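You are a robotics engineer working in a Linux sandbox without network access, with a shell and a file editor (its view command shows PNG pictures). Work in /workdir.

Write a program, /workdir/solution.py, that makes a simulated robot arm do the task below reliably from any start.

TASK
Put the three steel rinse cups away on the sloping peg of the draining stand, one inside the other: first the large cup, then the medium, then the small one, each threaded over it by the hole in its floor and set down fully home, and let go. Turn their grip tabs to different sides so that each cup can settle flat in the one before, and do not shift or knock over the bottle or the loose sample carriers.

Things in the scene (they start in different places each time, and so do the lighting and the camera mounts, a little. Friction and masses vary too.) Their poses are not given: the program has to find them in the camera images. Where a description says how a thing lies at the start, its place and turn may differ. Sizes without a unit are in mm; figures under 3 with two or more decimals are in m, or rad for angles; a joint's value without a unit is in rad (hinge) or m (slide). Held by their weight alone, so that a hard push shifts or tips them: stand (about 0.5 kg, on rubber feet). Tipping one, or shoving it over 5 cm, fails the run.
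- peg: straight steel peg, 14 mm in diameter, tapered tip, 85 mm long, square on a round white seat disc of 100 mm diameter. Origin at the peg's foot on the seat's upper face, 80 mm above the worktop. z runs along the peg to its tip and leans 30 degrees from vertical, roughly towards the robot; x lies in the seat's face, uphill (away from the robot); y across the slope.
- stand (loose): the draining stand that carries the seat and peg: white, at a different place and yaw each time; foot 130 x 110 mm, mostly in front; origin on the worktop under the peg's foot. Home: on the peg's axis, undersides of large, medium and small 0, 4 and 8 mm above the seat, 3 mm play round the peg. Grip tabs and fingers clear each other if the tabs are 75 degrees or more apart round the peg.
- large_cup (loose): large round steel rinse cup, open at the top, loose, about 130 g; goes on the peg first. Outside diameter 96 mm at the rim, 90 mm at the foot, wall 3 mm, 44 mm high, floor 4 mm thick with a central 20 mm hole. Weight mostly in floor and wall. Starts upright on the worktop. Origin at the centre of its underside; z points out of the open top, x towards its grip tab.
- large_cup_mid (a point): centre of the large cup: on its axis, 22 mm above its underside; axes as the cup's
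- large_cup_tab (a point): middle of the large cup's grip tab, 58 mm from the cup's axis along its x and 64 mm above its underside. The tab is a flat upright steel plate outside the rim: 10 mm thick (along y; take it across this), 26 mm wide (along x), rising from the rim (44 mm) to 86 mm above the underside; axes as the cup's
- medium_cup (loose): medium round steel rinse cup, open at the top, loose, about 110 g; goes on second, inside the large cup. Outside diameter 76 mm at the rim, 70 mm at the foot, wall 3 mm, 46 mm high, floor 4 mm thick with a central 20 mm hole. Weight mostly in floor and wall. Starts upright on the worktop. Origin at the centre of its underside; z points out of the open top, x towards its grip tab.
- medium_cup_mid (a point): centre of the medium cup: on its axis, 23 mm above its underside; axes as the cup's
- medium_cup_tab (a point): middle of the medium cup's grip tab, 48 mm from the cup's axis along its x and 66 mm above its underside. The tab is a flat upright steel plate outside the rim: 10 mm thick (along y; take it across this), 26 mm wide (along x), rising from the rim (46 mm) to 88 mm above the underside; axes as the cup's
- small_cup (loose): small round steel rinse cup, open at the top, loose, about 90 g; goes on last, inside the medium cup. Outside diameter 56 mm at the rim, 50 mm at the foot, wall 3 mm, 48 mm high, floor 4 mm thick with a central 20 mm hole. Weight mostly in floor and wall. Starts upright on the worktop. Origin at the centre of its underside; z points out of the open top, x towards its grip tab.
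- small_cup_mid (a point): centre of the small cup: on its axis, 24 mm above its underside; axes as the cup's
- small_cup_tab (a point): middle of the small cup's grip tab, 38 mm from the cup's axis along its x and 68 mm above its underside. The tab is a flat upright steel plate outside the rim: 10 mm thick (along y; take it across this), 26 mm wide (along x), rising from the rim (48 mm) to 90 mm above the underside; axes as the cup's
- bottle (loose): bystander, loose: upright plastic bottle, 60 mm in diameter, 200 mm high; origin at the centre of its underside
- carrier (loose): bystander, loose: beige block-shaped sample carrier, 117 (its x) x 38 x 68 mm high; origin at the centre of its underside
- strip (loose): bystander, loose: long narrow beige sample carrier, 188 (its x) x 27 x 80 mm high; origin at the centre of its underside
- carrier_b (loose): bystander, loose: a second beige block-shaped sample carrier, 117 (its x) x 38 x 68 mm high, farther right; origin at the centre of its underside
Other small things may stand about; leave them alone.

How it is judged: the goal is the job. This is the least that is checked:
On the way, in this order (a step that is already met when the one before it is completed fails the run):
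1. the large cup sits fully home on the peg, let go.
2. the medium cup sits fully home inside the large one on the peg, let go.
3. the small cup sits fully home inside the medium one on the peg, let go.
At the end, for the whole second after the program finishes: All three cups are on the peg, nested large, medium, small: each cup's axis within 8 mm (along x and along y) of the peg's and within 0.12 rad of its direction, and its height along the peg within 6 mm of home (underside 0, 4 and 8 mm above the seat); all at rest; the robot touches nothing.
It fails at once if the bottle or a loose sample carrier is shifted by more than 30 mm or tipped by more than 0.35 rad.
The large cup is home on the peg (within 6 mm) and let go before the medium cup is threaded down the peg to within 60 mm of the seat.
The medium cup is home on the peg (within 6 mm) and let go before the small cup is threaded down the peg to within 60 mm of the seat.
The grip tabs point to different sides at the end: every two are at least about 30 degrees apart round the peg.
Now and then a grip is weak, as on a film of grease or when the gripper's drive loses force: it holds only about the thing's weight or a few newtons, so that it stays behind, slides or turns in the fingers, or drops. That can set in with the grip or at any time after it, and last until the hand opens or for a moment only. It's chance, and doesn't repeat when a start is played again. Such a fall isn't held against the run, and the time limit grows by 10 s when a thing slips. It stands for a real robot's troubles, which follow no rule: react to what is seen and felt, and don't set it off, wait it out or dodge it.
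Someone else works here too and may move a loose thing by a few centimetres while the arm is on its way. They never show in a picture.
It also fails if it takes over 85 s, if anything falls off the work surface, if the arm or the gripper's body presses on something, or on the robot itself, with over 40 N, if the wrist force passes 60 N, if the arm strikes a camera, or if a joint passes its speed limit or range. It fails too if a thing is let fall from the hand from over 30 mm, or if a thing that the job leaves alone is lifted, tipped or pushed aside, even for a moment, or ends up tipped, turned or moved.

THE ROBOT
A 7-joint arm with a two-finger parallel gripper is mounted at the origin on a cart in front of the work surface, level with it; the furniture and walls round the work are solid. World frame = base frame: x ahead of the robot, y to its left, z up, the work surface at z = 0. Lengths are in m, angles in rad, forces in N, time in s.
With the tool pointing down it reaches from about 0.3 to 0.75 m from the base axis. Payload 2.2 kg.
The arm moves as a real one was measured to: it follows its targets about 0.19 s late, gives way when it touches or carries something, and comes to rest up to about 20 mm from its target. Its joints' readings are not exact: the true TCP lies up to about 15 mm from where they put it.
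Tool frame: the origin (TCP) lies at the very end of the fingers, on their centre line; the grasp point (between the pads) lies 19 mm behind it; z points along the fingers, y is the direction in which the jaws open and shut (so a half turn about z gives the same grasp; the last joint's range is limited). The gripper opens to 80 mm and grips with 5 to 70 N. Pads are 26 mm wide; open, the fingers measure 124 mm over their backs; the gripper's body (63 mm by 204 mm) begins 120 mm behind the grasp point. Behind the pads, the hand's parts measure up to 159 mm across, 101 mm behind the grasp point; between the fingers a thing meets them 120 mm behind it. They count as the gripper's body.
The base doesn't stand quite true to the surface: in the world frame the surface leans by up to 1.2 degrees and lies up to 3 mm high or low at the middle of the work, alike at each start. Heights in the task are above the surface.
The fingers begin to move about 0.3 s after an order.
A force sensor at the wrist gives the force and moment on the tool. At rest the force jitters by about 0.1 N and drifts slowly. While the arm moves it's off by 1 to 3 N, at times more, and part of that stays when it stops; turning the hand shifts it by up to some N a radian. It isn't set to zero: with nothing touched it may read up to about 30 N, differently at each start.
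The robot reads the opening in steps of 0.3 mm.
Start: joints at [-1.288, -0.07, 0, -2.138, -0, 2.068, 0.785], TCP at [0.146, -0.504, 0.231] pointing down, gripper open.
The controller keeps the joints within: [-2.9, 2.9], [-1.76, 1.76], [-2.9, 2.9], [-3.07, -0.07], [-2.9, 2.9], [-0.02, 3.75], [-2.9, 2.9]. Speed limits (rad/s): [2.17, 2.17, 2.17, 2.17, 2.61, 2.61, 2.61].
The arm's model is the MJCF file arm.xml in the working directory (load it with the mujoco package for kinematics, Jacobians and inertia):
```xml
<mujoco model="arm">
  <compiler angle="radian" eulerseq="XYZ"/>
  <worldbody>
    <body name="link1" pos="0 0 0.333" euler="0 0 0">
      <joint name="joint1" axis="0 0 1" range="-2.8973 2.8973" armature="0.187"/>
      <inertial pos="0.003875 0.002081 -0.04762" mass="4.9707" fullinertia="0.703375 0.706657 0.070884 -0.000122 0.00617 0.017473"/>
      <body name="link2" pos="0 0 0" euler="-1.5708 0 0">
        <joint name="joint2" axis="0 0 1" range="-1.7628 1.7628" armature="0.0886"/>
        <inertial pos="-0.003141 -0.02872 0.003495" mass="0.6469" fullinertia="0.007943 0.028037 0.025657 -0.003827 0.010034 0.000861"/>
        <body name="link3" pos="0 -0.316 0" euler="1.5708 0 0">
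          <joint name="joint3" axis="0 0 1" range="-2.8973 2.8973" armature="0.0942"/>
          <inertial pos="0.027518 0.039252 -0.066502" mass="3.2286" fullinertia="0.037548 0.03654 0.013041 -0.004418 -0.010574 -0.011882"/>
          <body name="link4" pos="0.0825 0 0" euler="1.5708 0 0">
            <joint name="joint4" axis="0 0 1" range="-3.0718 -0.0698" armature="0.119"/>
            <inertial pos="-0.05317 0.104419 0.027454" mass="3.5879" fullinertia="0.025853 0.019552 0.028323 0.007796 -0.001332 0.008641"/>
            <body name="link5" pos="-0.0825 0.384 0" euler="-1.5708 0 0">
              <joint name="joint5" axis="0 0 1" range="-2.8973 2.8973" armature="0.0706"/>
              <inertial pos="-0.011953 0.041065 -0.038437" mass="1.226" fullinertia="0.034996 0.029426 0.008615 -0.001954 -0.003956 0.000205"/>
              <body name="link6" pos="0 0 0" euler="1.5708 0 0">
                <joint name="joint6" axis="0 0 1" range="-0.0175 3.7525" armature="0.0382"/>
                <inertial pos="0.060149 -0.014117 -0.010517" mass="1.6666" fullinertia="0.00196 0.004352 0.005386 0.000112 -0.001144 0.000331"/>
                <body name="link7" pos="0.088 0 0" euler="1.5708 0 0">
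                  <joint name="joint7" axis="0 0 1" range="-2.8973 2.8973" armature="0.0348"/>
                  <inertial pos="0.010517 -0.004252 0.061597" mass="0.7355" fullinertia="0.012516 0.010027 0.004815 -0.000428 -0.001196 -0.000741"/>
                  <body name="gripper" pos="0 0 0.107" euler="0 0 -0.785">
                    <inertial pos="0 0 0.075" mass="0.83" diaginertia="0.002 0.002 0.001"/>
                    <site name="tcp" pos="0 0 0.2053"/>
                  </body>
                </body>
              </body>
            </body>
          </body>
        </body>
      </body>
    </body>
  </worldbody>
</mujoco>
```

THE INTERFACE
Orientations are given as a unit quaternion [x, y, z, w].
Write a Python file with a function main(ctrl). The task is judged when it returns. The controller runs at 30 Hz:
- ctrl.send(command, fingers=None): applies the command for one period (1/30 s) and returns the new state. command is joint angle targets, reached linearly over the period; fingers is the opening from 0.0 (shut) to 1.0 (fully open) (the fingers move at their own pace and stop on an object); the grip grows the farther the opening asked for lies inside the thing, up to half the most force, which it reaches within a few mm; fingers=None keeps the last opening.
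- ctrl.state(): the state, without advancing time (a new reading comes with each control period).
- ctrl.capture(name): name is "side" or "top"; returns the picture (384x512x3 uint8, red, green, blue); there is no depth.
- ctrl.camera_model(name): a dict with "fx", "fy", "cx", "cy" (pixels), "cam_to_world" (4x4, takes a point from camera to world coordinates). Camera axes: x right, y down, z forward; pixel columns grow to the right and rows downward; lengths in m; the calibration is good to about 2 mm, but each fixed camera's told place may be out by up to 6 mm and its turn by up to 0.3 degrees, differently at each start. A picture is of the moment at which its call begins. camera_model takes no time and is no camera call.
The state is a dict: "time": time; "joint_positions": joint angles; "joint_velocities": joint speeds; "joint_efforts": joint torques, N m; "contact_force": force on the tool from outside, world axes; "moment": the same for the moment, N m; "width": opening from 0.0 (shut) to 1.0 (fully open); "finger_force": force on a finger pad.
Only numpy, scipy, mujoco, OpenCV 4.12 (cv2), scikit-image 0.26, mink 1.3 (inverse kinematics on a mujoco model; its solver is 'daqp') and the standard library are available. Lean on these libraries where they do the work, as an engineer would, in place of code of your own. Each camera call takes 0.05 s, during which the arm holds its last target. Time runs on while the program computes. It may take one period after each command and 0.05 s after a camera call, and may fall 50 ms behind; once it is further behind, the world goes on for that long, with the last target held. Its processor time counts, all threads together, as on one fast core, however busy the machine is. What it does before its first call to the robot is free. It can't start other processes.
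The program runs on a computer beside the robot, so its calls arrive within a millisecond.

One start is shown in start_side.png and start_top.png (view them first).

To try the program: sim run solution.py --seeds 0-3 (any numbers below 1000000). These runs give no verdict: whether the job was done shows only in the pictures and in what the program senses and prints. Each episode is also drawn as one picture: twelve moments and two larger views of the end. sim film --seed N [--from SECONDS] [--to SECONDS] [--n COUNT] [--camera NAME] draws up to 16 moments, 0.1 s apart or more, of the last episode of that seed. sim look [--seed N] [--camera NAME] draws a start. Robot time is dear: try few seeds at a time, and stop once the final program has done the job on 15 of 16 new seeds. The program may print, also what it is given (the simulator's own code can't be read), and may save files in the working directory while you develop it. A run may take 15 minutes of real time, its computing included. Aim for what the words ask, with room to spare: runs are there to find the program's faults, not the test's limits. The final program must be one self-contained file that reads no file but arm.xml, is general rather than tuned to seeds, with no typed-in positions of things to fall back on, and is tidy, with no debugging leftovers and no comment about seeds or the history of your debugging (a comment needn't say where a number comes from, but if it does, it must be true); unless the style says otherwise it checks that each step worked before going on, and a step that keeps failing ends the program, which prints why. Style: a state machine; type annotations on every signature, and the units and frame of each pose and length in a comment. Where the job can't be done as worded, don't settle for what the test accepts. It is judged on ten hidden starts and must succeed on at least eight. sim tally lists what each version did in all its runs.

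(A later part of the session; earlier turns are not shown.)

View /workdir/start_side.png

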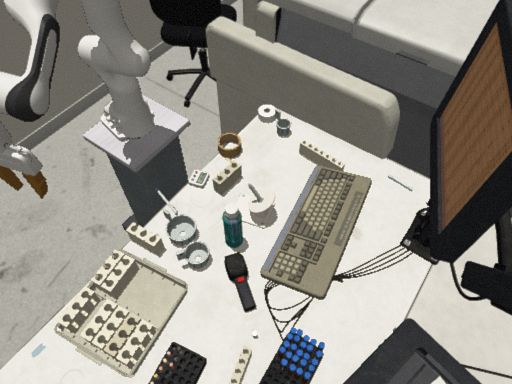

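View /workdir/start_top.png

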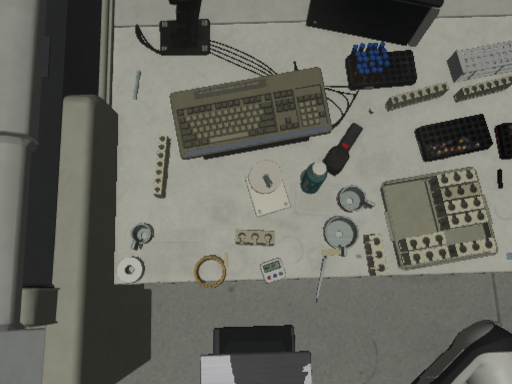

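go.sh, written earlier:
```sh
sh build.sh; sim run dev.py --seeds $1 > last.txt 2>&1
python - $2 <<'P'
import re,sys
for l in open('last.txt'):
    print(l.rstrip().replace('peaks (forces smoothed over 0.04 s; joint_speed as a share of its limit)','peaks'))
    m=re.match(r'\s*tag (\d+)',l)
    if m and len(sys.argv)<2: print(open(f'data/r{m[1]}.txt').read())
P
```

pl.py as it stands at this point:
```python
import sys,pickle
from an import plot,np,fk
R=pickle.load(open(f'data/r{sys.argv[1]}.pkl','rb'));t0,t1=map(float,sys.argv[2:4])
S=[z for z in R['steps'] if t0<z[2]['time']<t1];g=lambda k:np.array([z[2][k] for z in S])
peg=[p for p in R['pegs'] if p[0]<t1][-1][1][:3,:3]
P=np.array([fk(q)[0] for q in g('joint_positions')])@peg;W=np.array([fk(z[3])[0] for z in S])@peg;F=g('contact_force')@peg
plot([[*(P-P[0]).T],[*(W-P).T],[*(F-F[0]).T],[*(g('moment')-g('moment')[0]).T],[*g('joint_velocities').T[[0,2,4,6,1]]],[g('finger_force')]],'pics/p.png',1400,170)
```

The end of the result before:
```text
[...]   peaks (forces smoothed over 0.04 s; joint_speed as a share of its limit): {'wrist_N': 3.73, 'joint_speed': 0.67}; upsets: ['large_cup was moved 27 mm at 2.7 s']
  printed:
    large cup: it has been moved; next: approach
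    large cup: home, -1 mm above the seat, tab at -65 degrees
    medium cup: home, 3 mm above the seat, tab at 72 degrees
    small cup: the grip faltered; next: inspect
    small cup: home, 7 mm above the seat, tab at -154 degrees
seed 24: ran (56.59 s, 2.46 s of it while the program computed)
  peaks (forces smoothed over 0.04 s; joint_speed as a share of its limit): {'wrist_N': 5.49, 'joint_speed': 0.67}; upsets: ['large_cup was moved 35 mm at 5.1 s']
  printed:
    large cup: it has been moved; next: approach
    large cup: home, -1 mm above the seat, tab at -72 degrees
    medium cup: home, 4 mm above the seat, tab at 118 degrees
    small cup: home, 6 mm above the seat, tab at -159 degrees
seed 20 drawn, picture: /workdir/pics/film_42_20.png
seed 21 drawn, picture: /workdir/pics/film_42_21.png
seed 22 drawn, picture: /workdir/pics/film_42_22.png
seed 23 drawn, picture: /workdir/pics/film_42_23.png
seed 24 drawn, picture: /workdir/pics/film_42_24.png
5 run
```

```bash
cd /workdir && sim run solution.py --seeds 25-28 | tee v2.txt | grep -v drawn; cat > ends.py <<'P'
import re,sys,cv2,numpy as np
T=[]
for f in sys.argv[1:]:
    for s,p in re.findall(r'seed (\d+) drawn, picture: (\S+)',open(f).read()):
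        a=cv2.imread(p);t=a[675+150:675+340,130:350];d=a[675+130:675+320,600+230:600+420]
        im=cv2.resize(np.hstack([t,d]),None,fx=1.6,fy=1.6,interpolation=cv2.INTER_CUBIC);cv2.putText(im,s,(5,22),0,.8,(0,0,255),2);T.append(im)
T+=[T[0]*0]*(-len(T)%3);cv2.imwrite('pics/p.png',np.vstack([np.hstack(T[i:i+3]) for i in range(0,len(T),3)]))
P
python ends.py v1.txt v2.txt
```

View /workdir/pics/p.png

```text
seed 25: stopped at 95.01 s: out of time (95.01 s, 3.69 s of it while the program computed)
  peaks (forces smoothed over 0.04 s; joint_speed as a share of its limit): {'wrist_N': 9.86, 'joint_speed': 0.66}
  printed:
    large cup: home, -0 mm above the seat, tab at -69 degrees
    medium cup: it has slipped in the fingers; next: put_down
    medium cup: home, 5 mm above the seat, tab at 160 degrees
    small cup: it is not seen in the hand; next: put_down
    small cup: it is not seen in the hand; next: put_down
    small cup: it is not seen in the hand; next: put_down
seed 26: ran (54.49 s, 2.56 s of it while the program computed)
  peaks (forces smoothed over 0.04 s; joint_speed as a share of its limit): {'wrist_N': 5.66, 'joint_speed': 0.66}
  printed:
    large cup: home, 0 mm above the seat, tab at -75 degrees
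    medium cup: home, 6 mm above the seat, tab at 107 degrees
    small cup: home, 5 mm above the seat, tab at -160 degrees
seed 27: ran (61.68 s, 2.95 s of it while the program computed)
  peaks (forces smoothed over 0.04 s; joint_speed as a share of its limit): {'wrist_N': 9.24, 'joint_speed': 0.66}; upsets: ['large_cup was moved 32 mm at 5.0 s']
  printed:
    large cup: it is not seen where it was; next: find
    large cup: home, 1 mm above the seat, tab at -60 degrees
    medium cup: home, 4 mm above the seat, tab at 55 degrees
    small cup: the grip faltered; next: lift
    small cup: home, 7 mm above the seat, tab at -176 degrees
seed 28: ran (61.63 s, 2.66 s of it while the program computed)
  peaks (forces smoothed over 0.04 s; joint_speed as a share of its limit): {'wrist_N': 4.25, 'joint_speed': 0.66}
  printed:
    large cup: the grip faltered; next: lift
    large cup: home, 0 mm above the seat, tab at -68 degrees
    medium cup: home, 5 mm above the seat, tab at 134 degrees
    small cup: it has slipped in the fingers; next: put_down
    small cup: home, 9 mm above the seat, tab at 35 degrees
4 run
```

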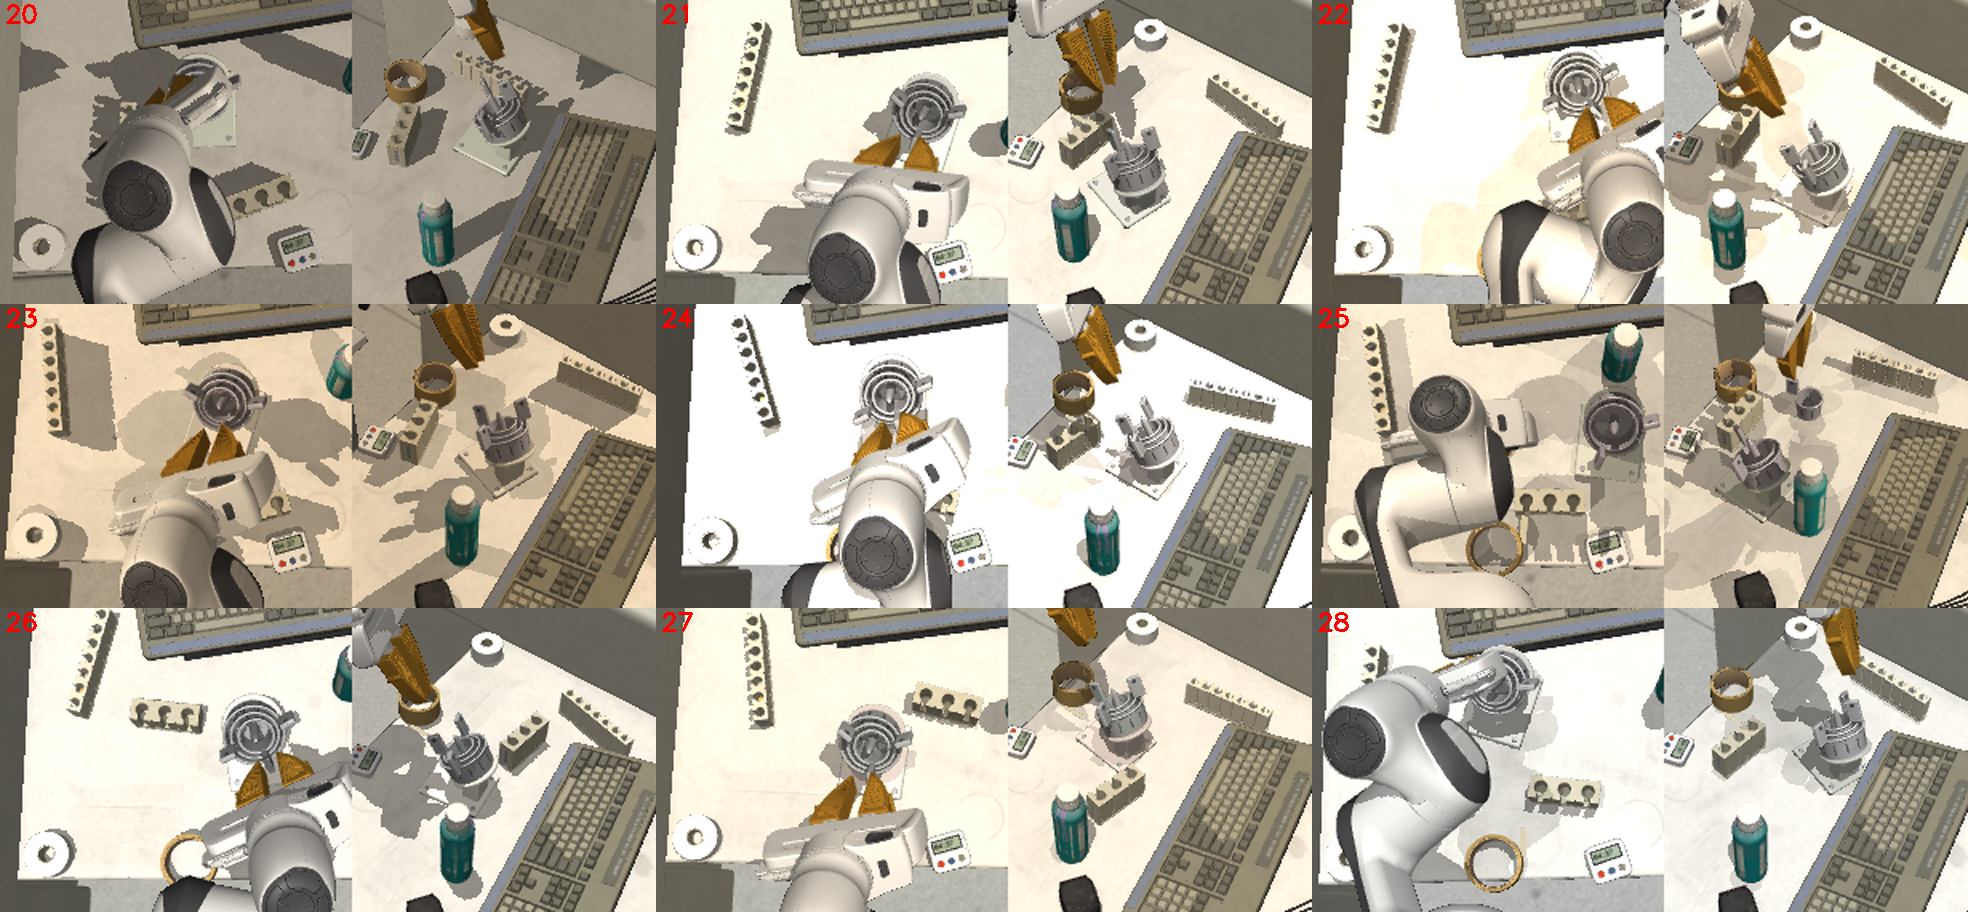

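```bash
cd /workdir && sh go.sh 25; t=$(grep -o "tag [0-9]*" last.txt | cut -d' ' -f2); python show.py $t 20 95
```

View /workdir/pics/p.png

```text
seed 25: stopped at 85.00 s: out of time (85.0 s, 3.53 s of it while the program computed)
  peaks: {'wrist_N': 9.75, 'joint_speed': 0.66}
  printed:
    large cup: home, -0 mm above the seat, tab at -69 degrees
    medium cup: home, 5 mm above the seat, tab at 161 degrees
    small cup: it is not seen in the hand; next: put_down
    small cup: it is not seen in the hand; next: put_down
    small cup: it is not seen in the hand; next: put_down
    tag 317751
  0.0 survey   {'bottle': ([0.702, -0.08], 0), 'stand': ([0.597, -0.064], -5), 'large': ([0.519, -0.219], -142), 'medium': ([0.63, -0.203], -129), 'small': ([0.547, 0.158], -173)} 
  1.3 calibrate  fing:t0.92/s0.92 fing:t0.90/s0.91 bott:t0.76/s0.70
  4.6 approach d[-0.2  3.3 -1.5 -0.2 -0.1 -0. ] grip[0. 0. 0.] fing:s0.83 bott:t0.76/s0.70 larg:t0.62/s0.42 larg:t0.63/s0.42 larg:t0.62/s0.40
  7.5 grasp     
  9.2 lift     q[-0.5 -0.1 -0.  -2.   0.   1.9 -0.4] held[-0.6 -1.  -1.6 -0.1  0.7 -0. ] larg:t0.75/s0.50 larg:t0.74/s0.50
 11.4 inspect  q[-0.2 -0.7 -0.  -2.7  0.1  2.3  0.6] held[ 0.3 -0.7 -2.7  0.1 -0.7 -0. ] stand[ 2.7 -2.2 -1.1  0. ] fing:t0.92/s0.84 larg:t0.48/s0.33 larg:t0.48/s0.33 bott:t0.76/s0.70 stan:t0.41/s0.54 stan:t0.41/s0.54
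 13.0 align    q[-0.2 -0.3 -0.1 -2.6  0.2  2.8 -1.4] held[-1.  -1.1 -2.2  0.  -1.4 -0. ] b290 stand[ 0.1  0.3 -1.2  0.3] larg:t0.52/s0.43 larg:t0.53/s0.43 stan:t0.51/s0.57 stan:t0.51/s0.57
 15.0 thread   b290 at[ 0.9 -0.7  0.3] Fmax[1.2 0.8 3.5] Fend[-0.4 -0.3  3.4] 
 19.1 release   
 20.6 verify   pos[-1.9 -0.2 -0.1] tilt0.7 b-69 larg:t0.56/s0.50
 20.9 approach d[ 0.5  3.1 -1.1  0.1 -0.2 -0.3] grip[0. 0. 0.] fing: bott:t0.76/s0.67 medi:s0.50 medi:s0.48 medi:s0.44
 23.5 grasp     
 25.3 lift     q[-0.4  0.3  0.  -1.5  0.   1.8 -0.5] held[-1.2 -0.4  0.9 -0.3  0.4 -0. ] medi:s0.67 medi:s0.67
 27.4 inspect  q[-0.2 -0.7 -0.  -2.7  0.1  2.3  0.6] held[-0.2 -0.1  1.9  0.3 -1.2  0. ] stand[-0.   0.  -0.3  0. ] fing:t0.92/s0.85 medi:t0.55/s0.42 medi:t0.55/s0.42 bott:t0.76/s0.70 stan:t0.47/s0.41 stan:t0.47/s0.41
 29.4 align    q[-0.1 -0.5  0.  -2.9 -0.   3.   1.2] held[ 0.3  0.4  2.7  0.4 -1.5  0. ] b160 stand[-0.6  0.   0.5  0.2] medi:t0.51/s0.16 medi:t0.51/s0.17 stan:t0.58/s0.44 stan:t0.58/s0.44
 30.8 thread   b160 at[0.1 2.9 3.8] Fmax[0.8 0.7 4.8] Fend[-0.8 -0.4  4.2] 
 35.0 release   
 36.6 verify   pos[-2.   1.3  4.9] tilt1.4 b161 medi:t0.51/s0.41
 36.8 approach d[-2.4  0.5 -2.8  0.  -0.2  0.5] grip[0. 0. 0.] fing:s0.82 bott:t0.74/s0.72 smal:s0.58 smal:s0.59 smal:s0.55
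 39.3 grasp     
 41.0 lift     q[ 0.3 -0.1  0.  -2.   0.   1.9  0.9] held[-0.5  0.2 -0.4 -0.2  0.6 -0. ] smal:s0.61 smal:s0.60
 43.2 inspect  q[-0.2 -0.7 -0.  -2.7  0.1  2.3  0.6] held[-0.6 -0.1  1.7 -0.3 -0.1  0. ] stand[ 0.   0.3 -0.9  0. ] fing:t0.92/s0.83 smal:t0.53/s0.38 smal:t0.54/s0.38 bott:t0.76/s0.70 stan:t0.50/s0.42 stan:t0.50/s0.42
 44.8 align    q[-0.1 -0.3 -0.  -2.6  0.   2.8 -2.7] held[-0.6 -0.1  1.7 -0.3 -0.1  0. ] b20 stand[-29.5   7.7 175.3  20.1] smal:s0.16 smal:s0.20
 47.5 put_down  smal:s0.63 smal:s0.63
 54.5 approach d[-1.9  0.5 -0.2 -0.  -0.   0.7] grip[0. 0. 0.] fing:s0.84 bott:t0.74/s0.72 smal:s0.58 smal:s0.59 smal:s0.55
 55.9 grasp     
 57.6 lift     q[ 0.3 -0.1 -0.  -2.   0.   1.9  0.9] held[-0.3  0.1 -0.4 -0.   0.1 -0. ] smal:s0.61 smal:s0.59
 59.8 inspect  q[-0.2 -0.7 -0.  -2.7  0.1  2.3  0.6] held[-0.3 -0.1  1.5 -0.2 -0.2  0. ] stand[ 0.   0.  -0.3  0. ] fing:t0.92/s0.84 smal:t0.54/s0.39 smal:t0.53/s0.39 bott:t0.77/s0.70 stan:t0.50/s0.42 stan:t0.50/s0.42
 61.4 align    q[-0.1 -0.3 -0.  -2.6  0.   2.8 -2.7] held[-0.3 -0.1  1.5 -0.2 -0.2  0. ] b20 stand[-65.4  -6.4 160.3  19.1] smal:s0.15 smal:s0.20
 64.1 put_down  smal:s0.63 smal:s0.64
 71.1 approach d[-1.9  0.2 -0.2 -0.  -0.   0.4] grip[0. 0. 0.] fing:s0.84 bott:t0.74/s0.72 smal:s0.59 smal:s0.59 smal:s0.55
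 72.5 grasp     
 74.2 lift     q[ 0.3 -0.1  0.  -2.   0.   1.9  0.9] held[-0.3  0.1 -0.4  0.   0.2  0. ] smal:s0.63 smal:s0.63
 76.5 inspect  q[-0.2 -0.7 -0.  -2.7  0.1  2.3  0.6] held[-0.3 -0.2  1.2  0.1 -0.  -0. ] stand[ 0.   0.1 -0.2  0. ] fing:t0.92/s0.83 smal:t0.52/s0.40 smal:t0.52/s0.40 bott:t0.77/s0.70 stan:t0.50/s0.42 stan:t0.50/s0.42
 78.1 align    q[-0.1 -0.3  0.  -2.6 -0.   2.8 -2.7] held[-0.3 -0.2  1.2  0.1 -0.  -0. ] b20 stand[-60.9  -3.6 167.3  19.2] smal:s0.18 smal:s0.26

seed 25 drawn, picture: /workdir/pics/film_47_25.png
1 run
```

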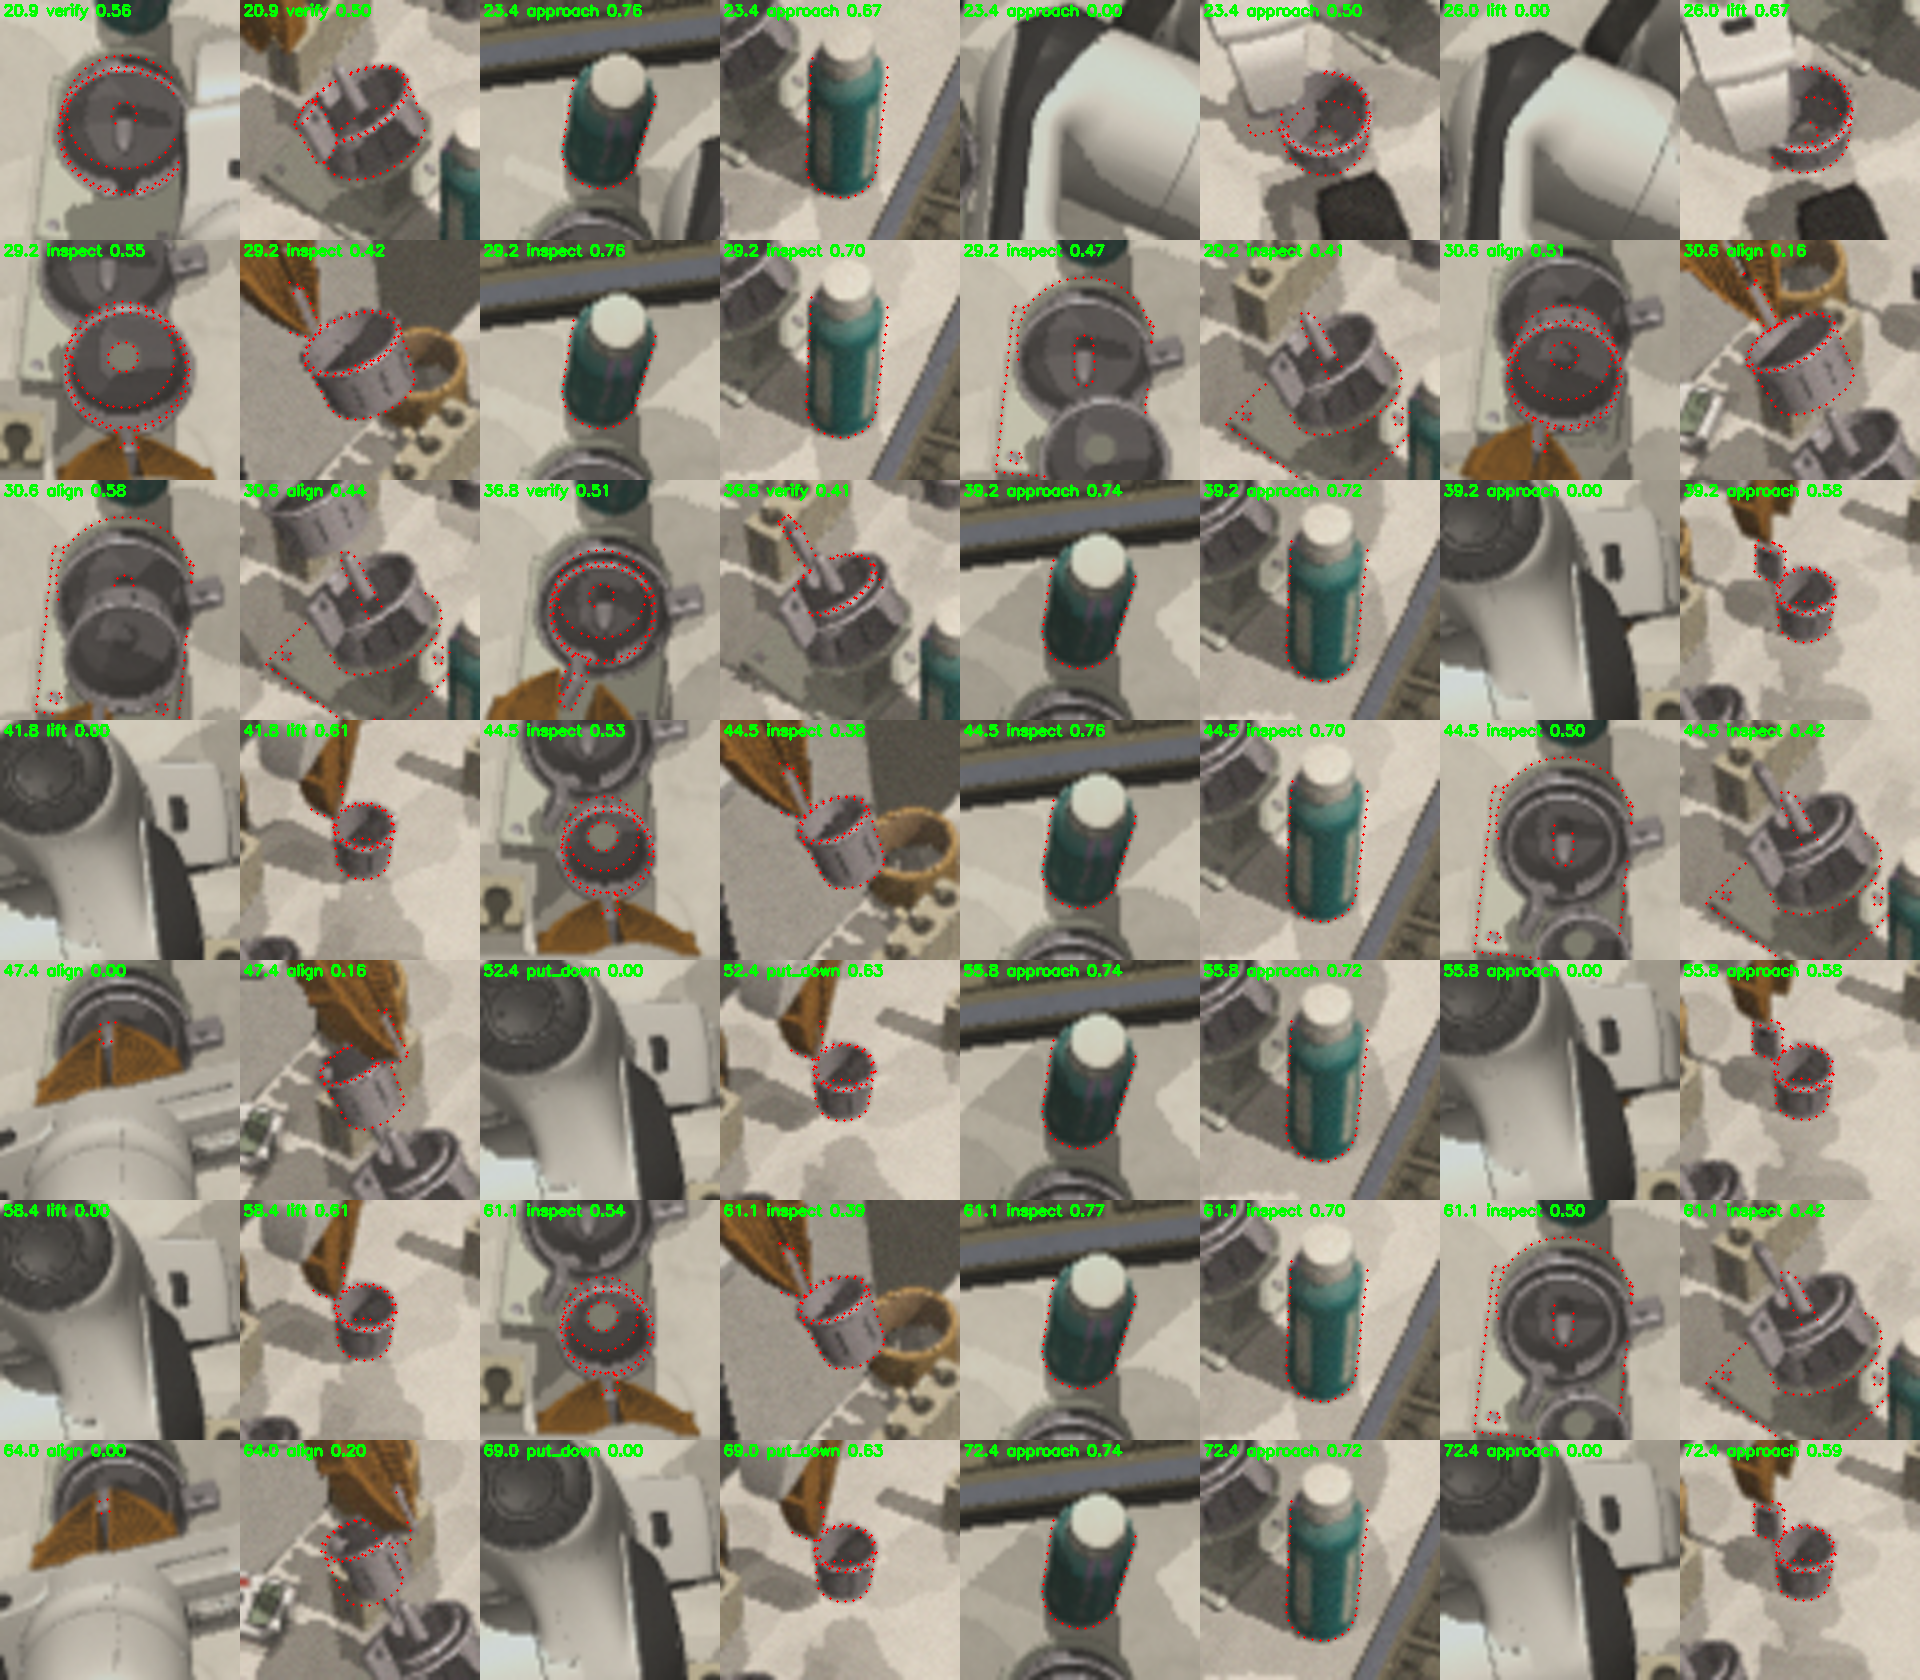

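```bash
cd /workdir && python - <<'P'
import pickle,glob,collections,numpy as np
D=collections.defaultdict(list)
for f in glob.glob('data/r*.pkl'):
    R=pickle.load(open(f,'rb'));b={}
    for g in R['fits']:
        if g['slack']<1 and g['pixels']:
            k=(g['look'],g['body']);b[k]=max(b.get(k,0),g['score'])
    for (l,body),s in b.items():
        D[R['looks'][l]['state'][0],'cup' if body in('large','medium','small') else body].append((round(s,2),f[6:12]))
for k,v in sorted(D.items()):print(k,len(v),sorted(v)[:6])
P
```

```text
('align', 'cup') 67 [(0.2, '317751'), (0.2, '317751'), (0.26, '317751'), (0.39, '313679'), (0.39, '317751'), (0.4, '336109')]
('align', 'stand') 64 [(0.16, '336109'), (0.28, '321843'), (0.28, '336109'), (0.3, '324764'), (0.36, '324764'), (0.36, '337490')]
('approach', 'bottle') 40 [(0.57, '319987'), (0.57, '319987'), (0.58, '309638'), (0.58, '309638'), (0.58, '319987'), (0.6, '324764')]
('approach', 'cup') 85 [(0, '342294'), (0.42, '342294'), (0.43, '342294'), (0.45, '342294'), (0.46, '342294'), (0.47, '317751')]
('calibrate', 'bottle') 10 [(0.55, '309638'), (0.57, '319987'), (0.59, '324764'), (0.6, '316759'), (0.66, '306808'), (0.67, '333471')]
('find', 'bottle') 6 [(0.58, '309638'), (0.82, '342294'), (0.82, '342294'), (0.82, '342294'), (0.82, '342294'), (0.82, '342294')]
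('find', 'cup') 8 [(0.09, '342294'), (0.14, '342294'), (0.18, '342294'), (0.42, '342294'), (0.52, '342294'), (0.58, '309638')]
('find', 'stand') 8 [(0.23, '336109'), (0.44, '342294'), (0.45, '342294'), (0.53, '309638'), (0.59, '342294'), (0.6, '342294')]
('inspect', 'bottle') 31 [(0.57, '319987'), (0.57, '319987'), (0.57, '319987'), (0.58, '309638'), (0.59, '324764'), (0.6, '324764')]
('inspect', 'cup') 69 [(0.04, '342294'), (0.43, '317751'), (0.45, '312507'), (0.46, '313679'), (0.47, '333471'), (0.48, '317751')]
('inspect', 'stand') 67 [(0.21, '336109'), (0.25, '321843'), (0.36, '336109'), (0.37, '321843'), (0.38, '324764'), (0.39, '312507')]
('lift', 'cup') 76 [(0.29, '312507'), (0.45, '337186'), (0.47, '342294'), (0.48, '336249'), (0.49, '336355'), (0.51, '342294')]
('put_down', 'cup') 10 [(0.06, '342294'), (0.52, '336355'), (0.52, '342294'), (0.54, '306808'), (0.58, '309638'), (0.61, '336355')]
('survey', 'cup') 65 [(0.44, '317751'), (0.49, '336249'), (0.5, '317751'), (0.52, '309638'), (0.52, '316284'), (0.52, '342294')]
('verify', 'cup') 66 [(0.28, '312507'), (0.32, '324764'), (0.35, '336109'), (0.36, '316284'), (0.39, '313679'), (0.39, '313679')]
('verify', 'stand') 3 [(0.48, '317257'), (0.49, '312507'), (0.55, '333471')]
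```

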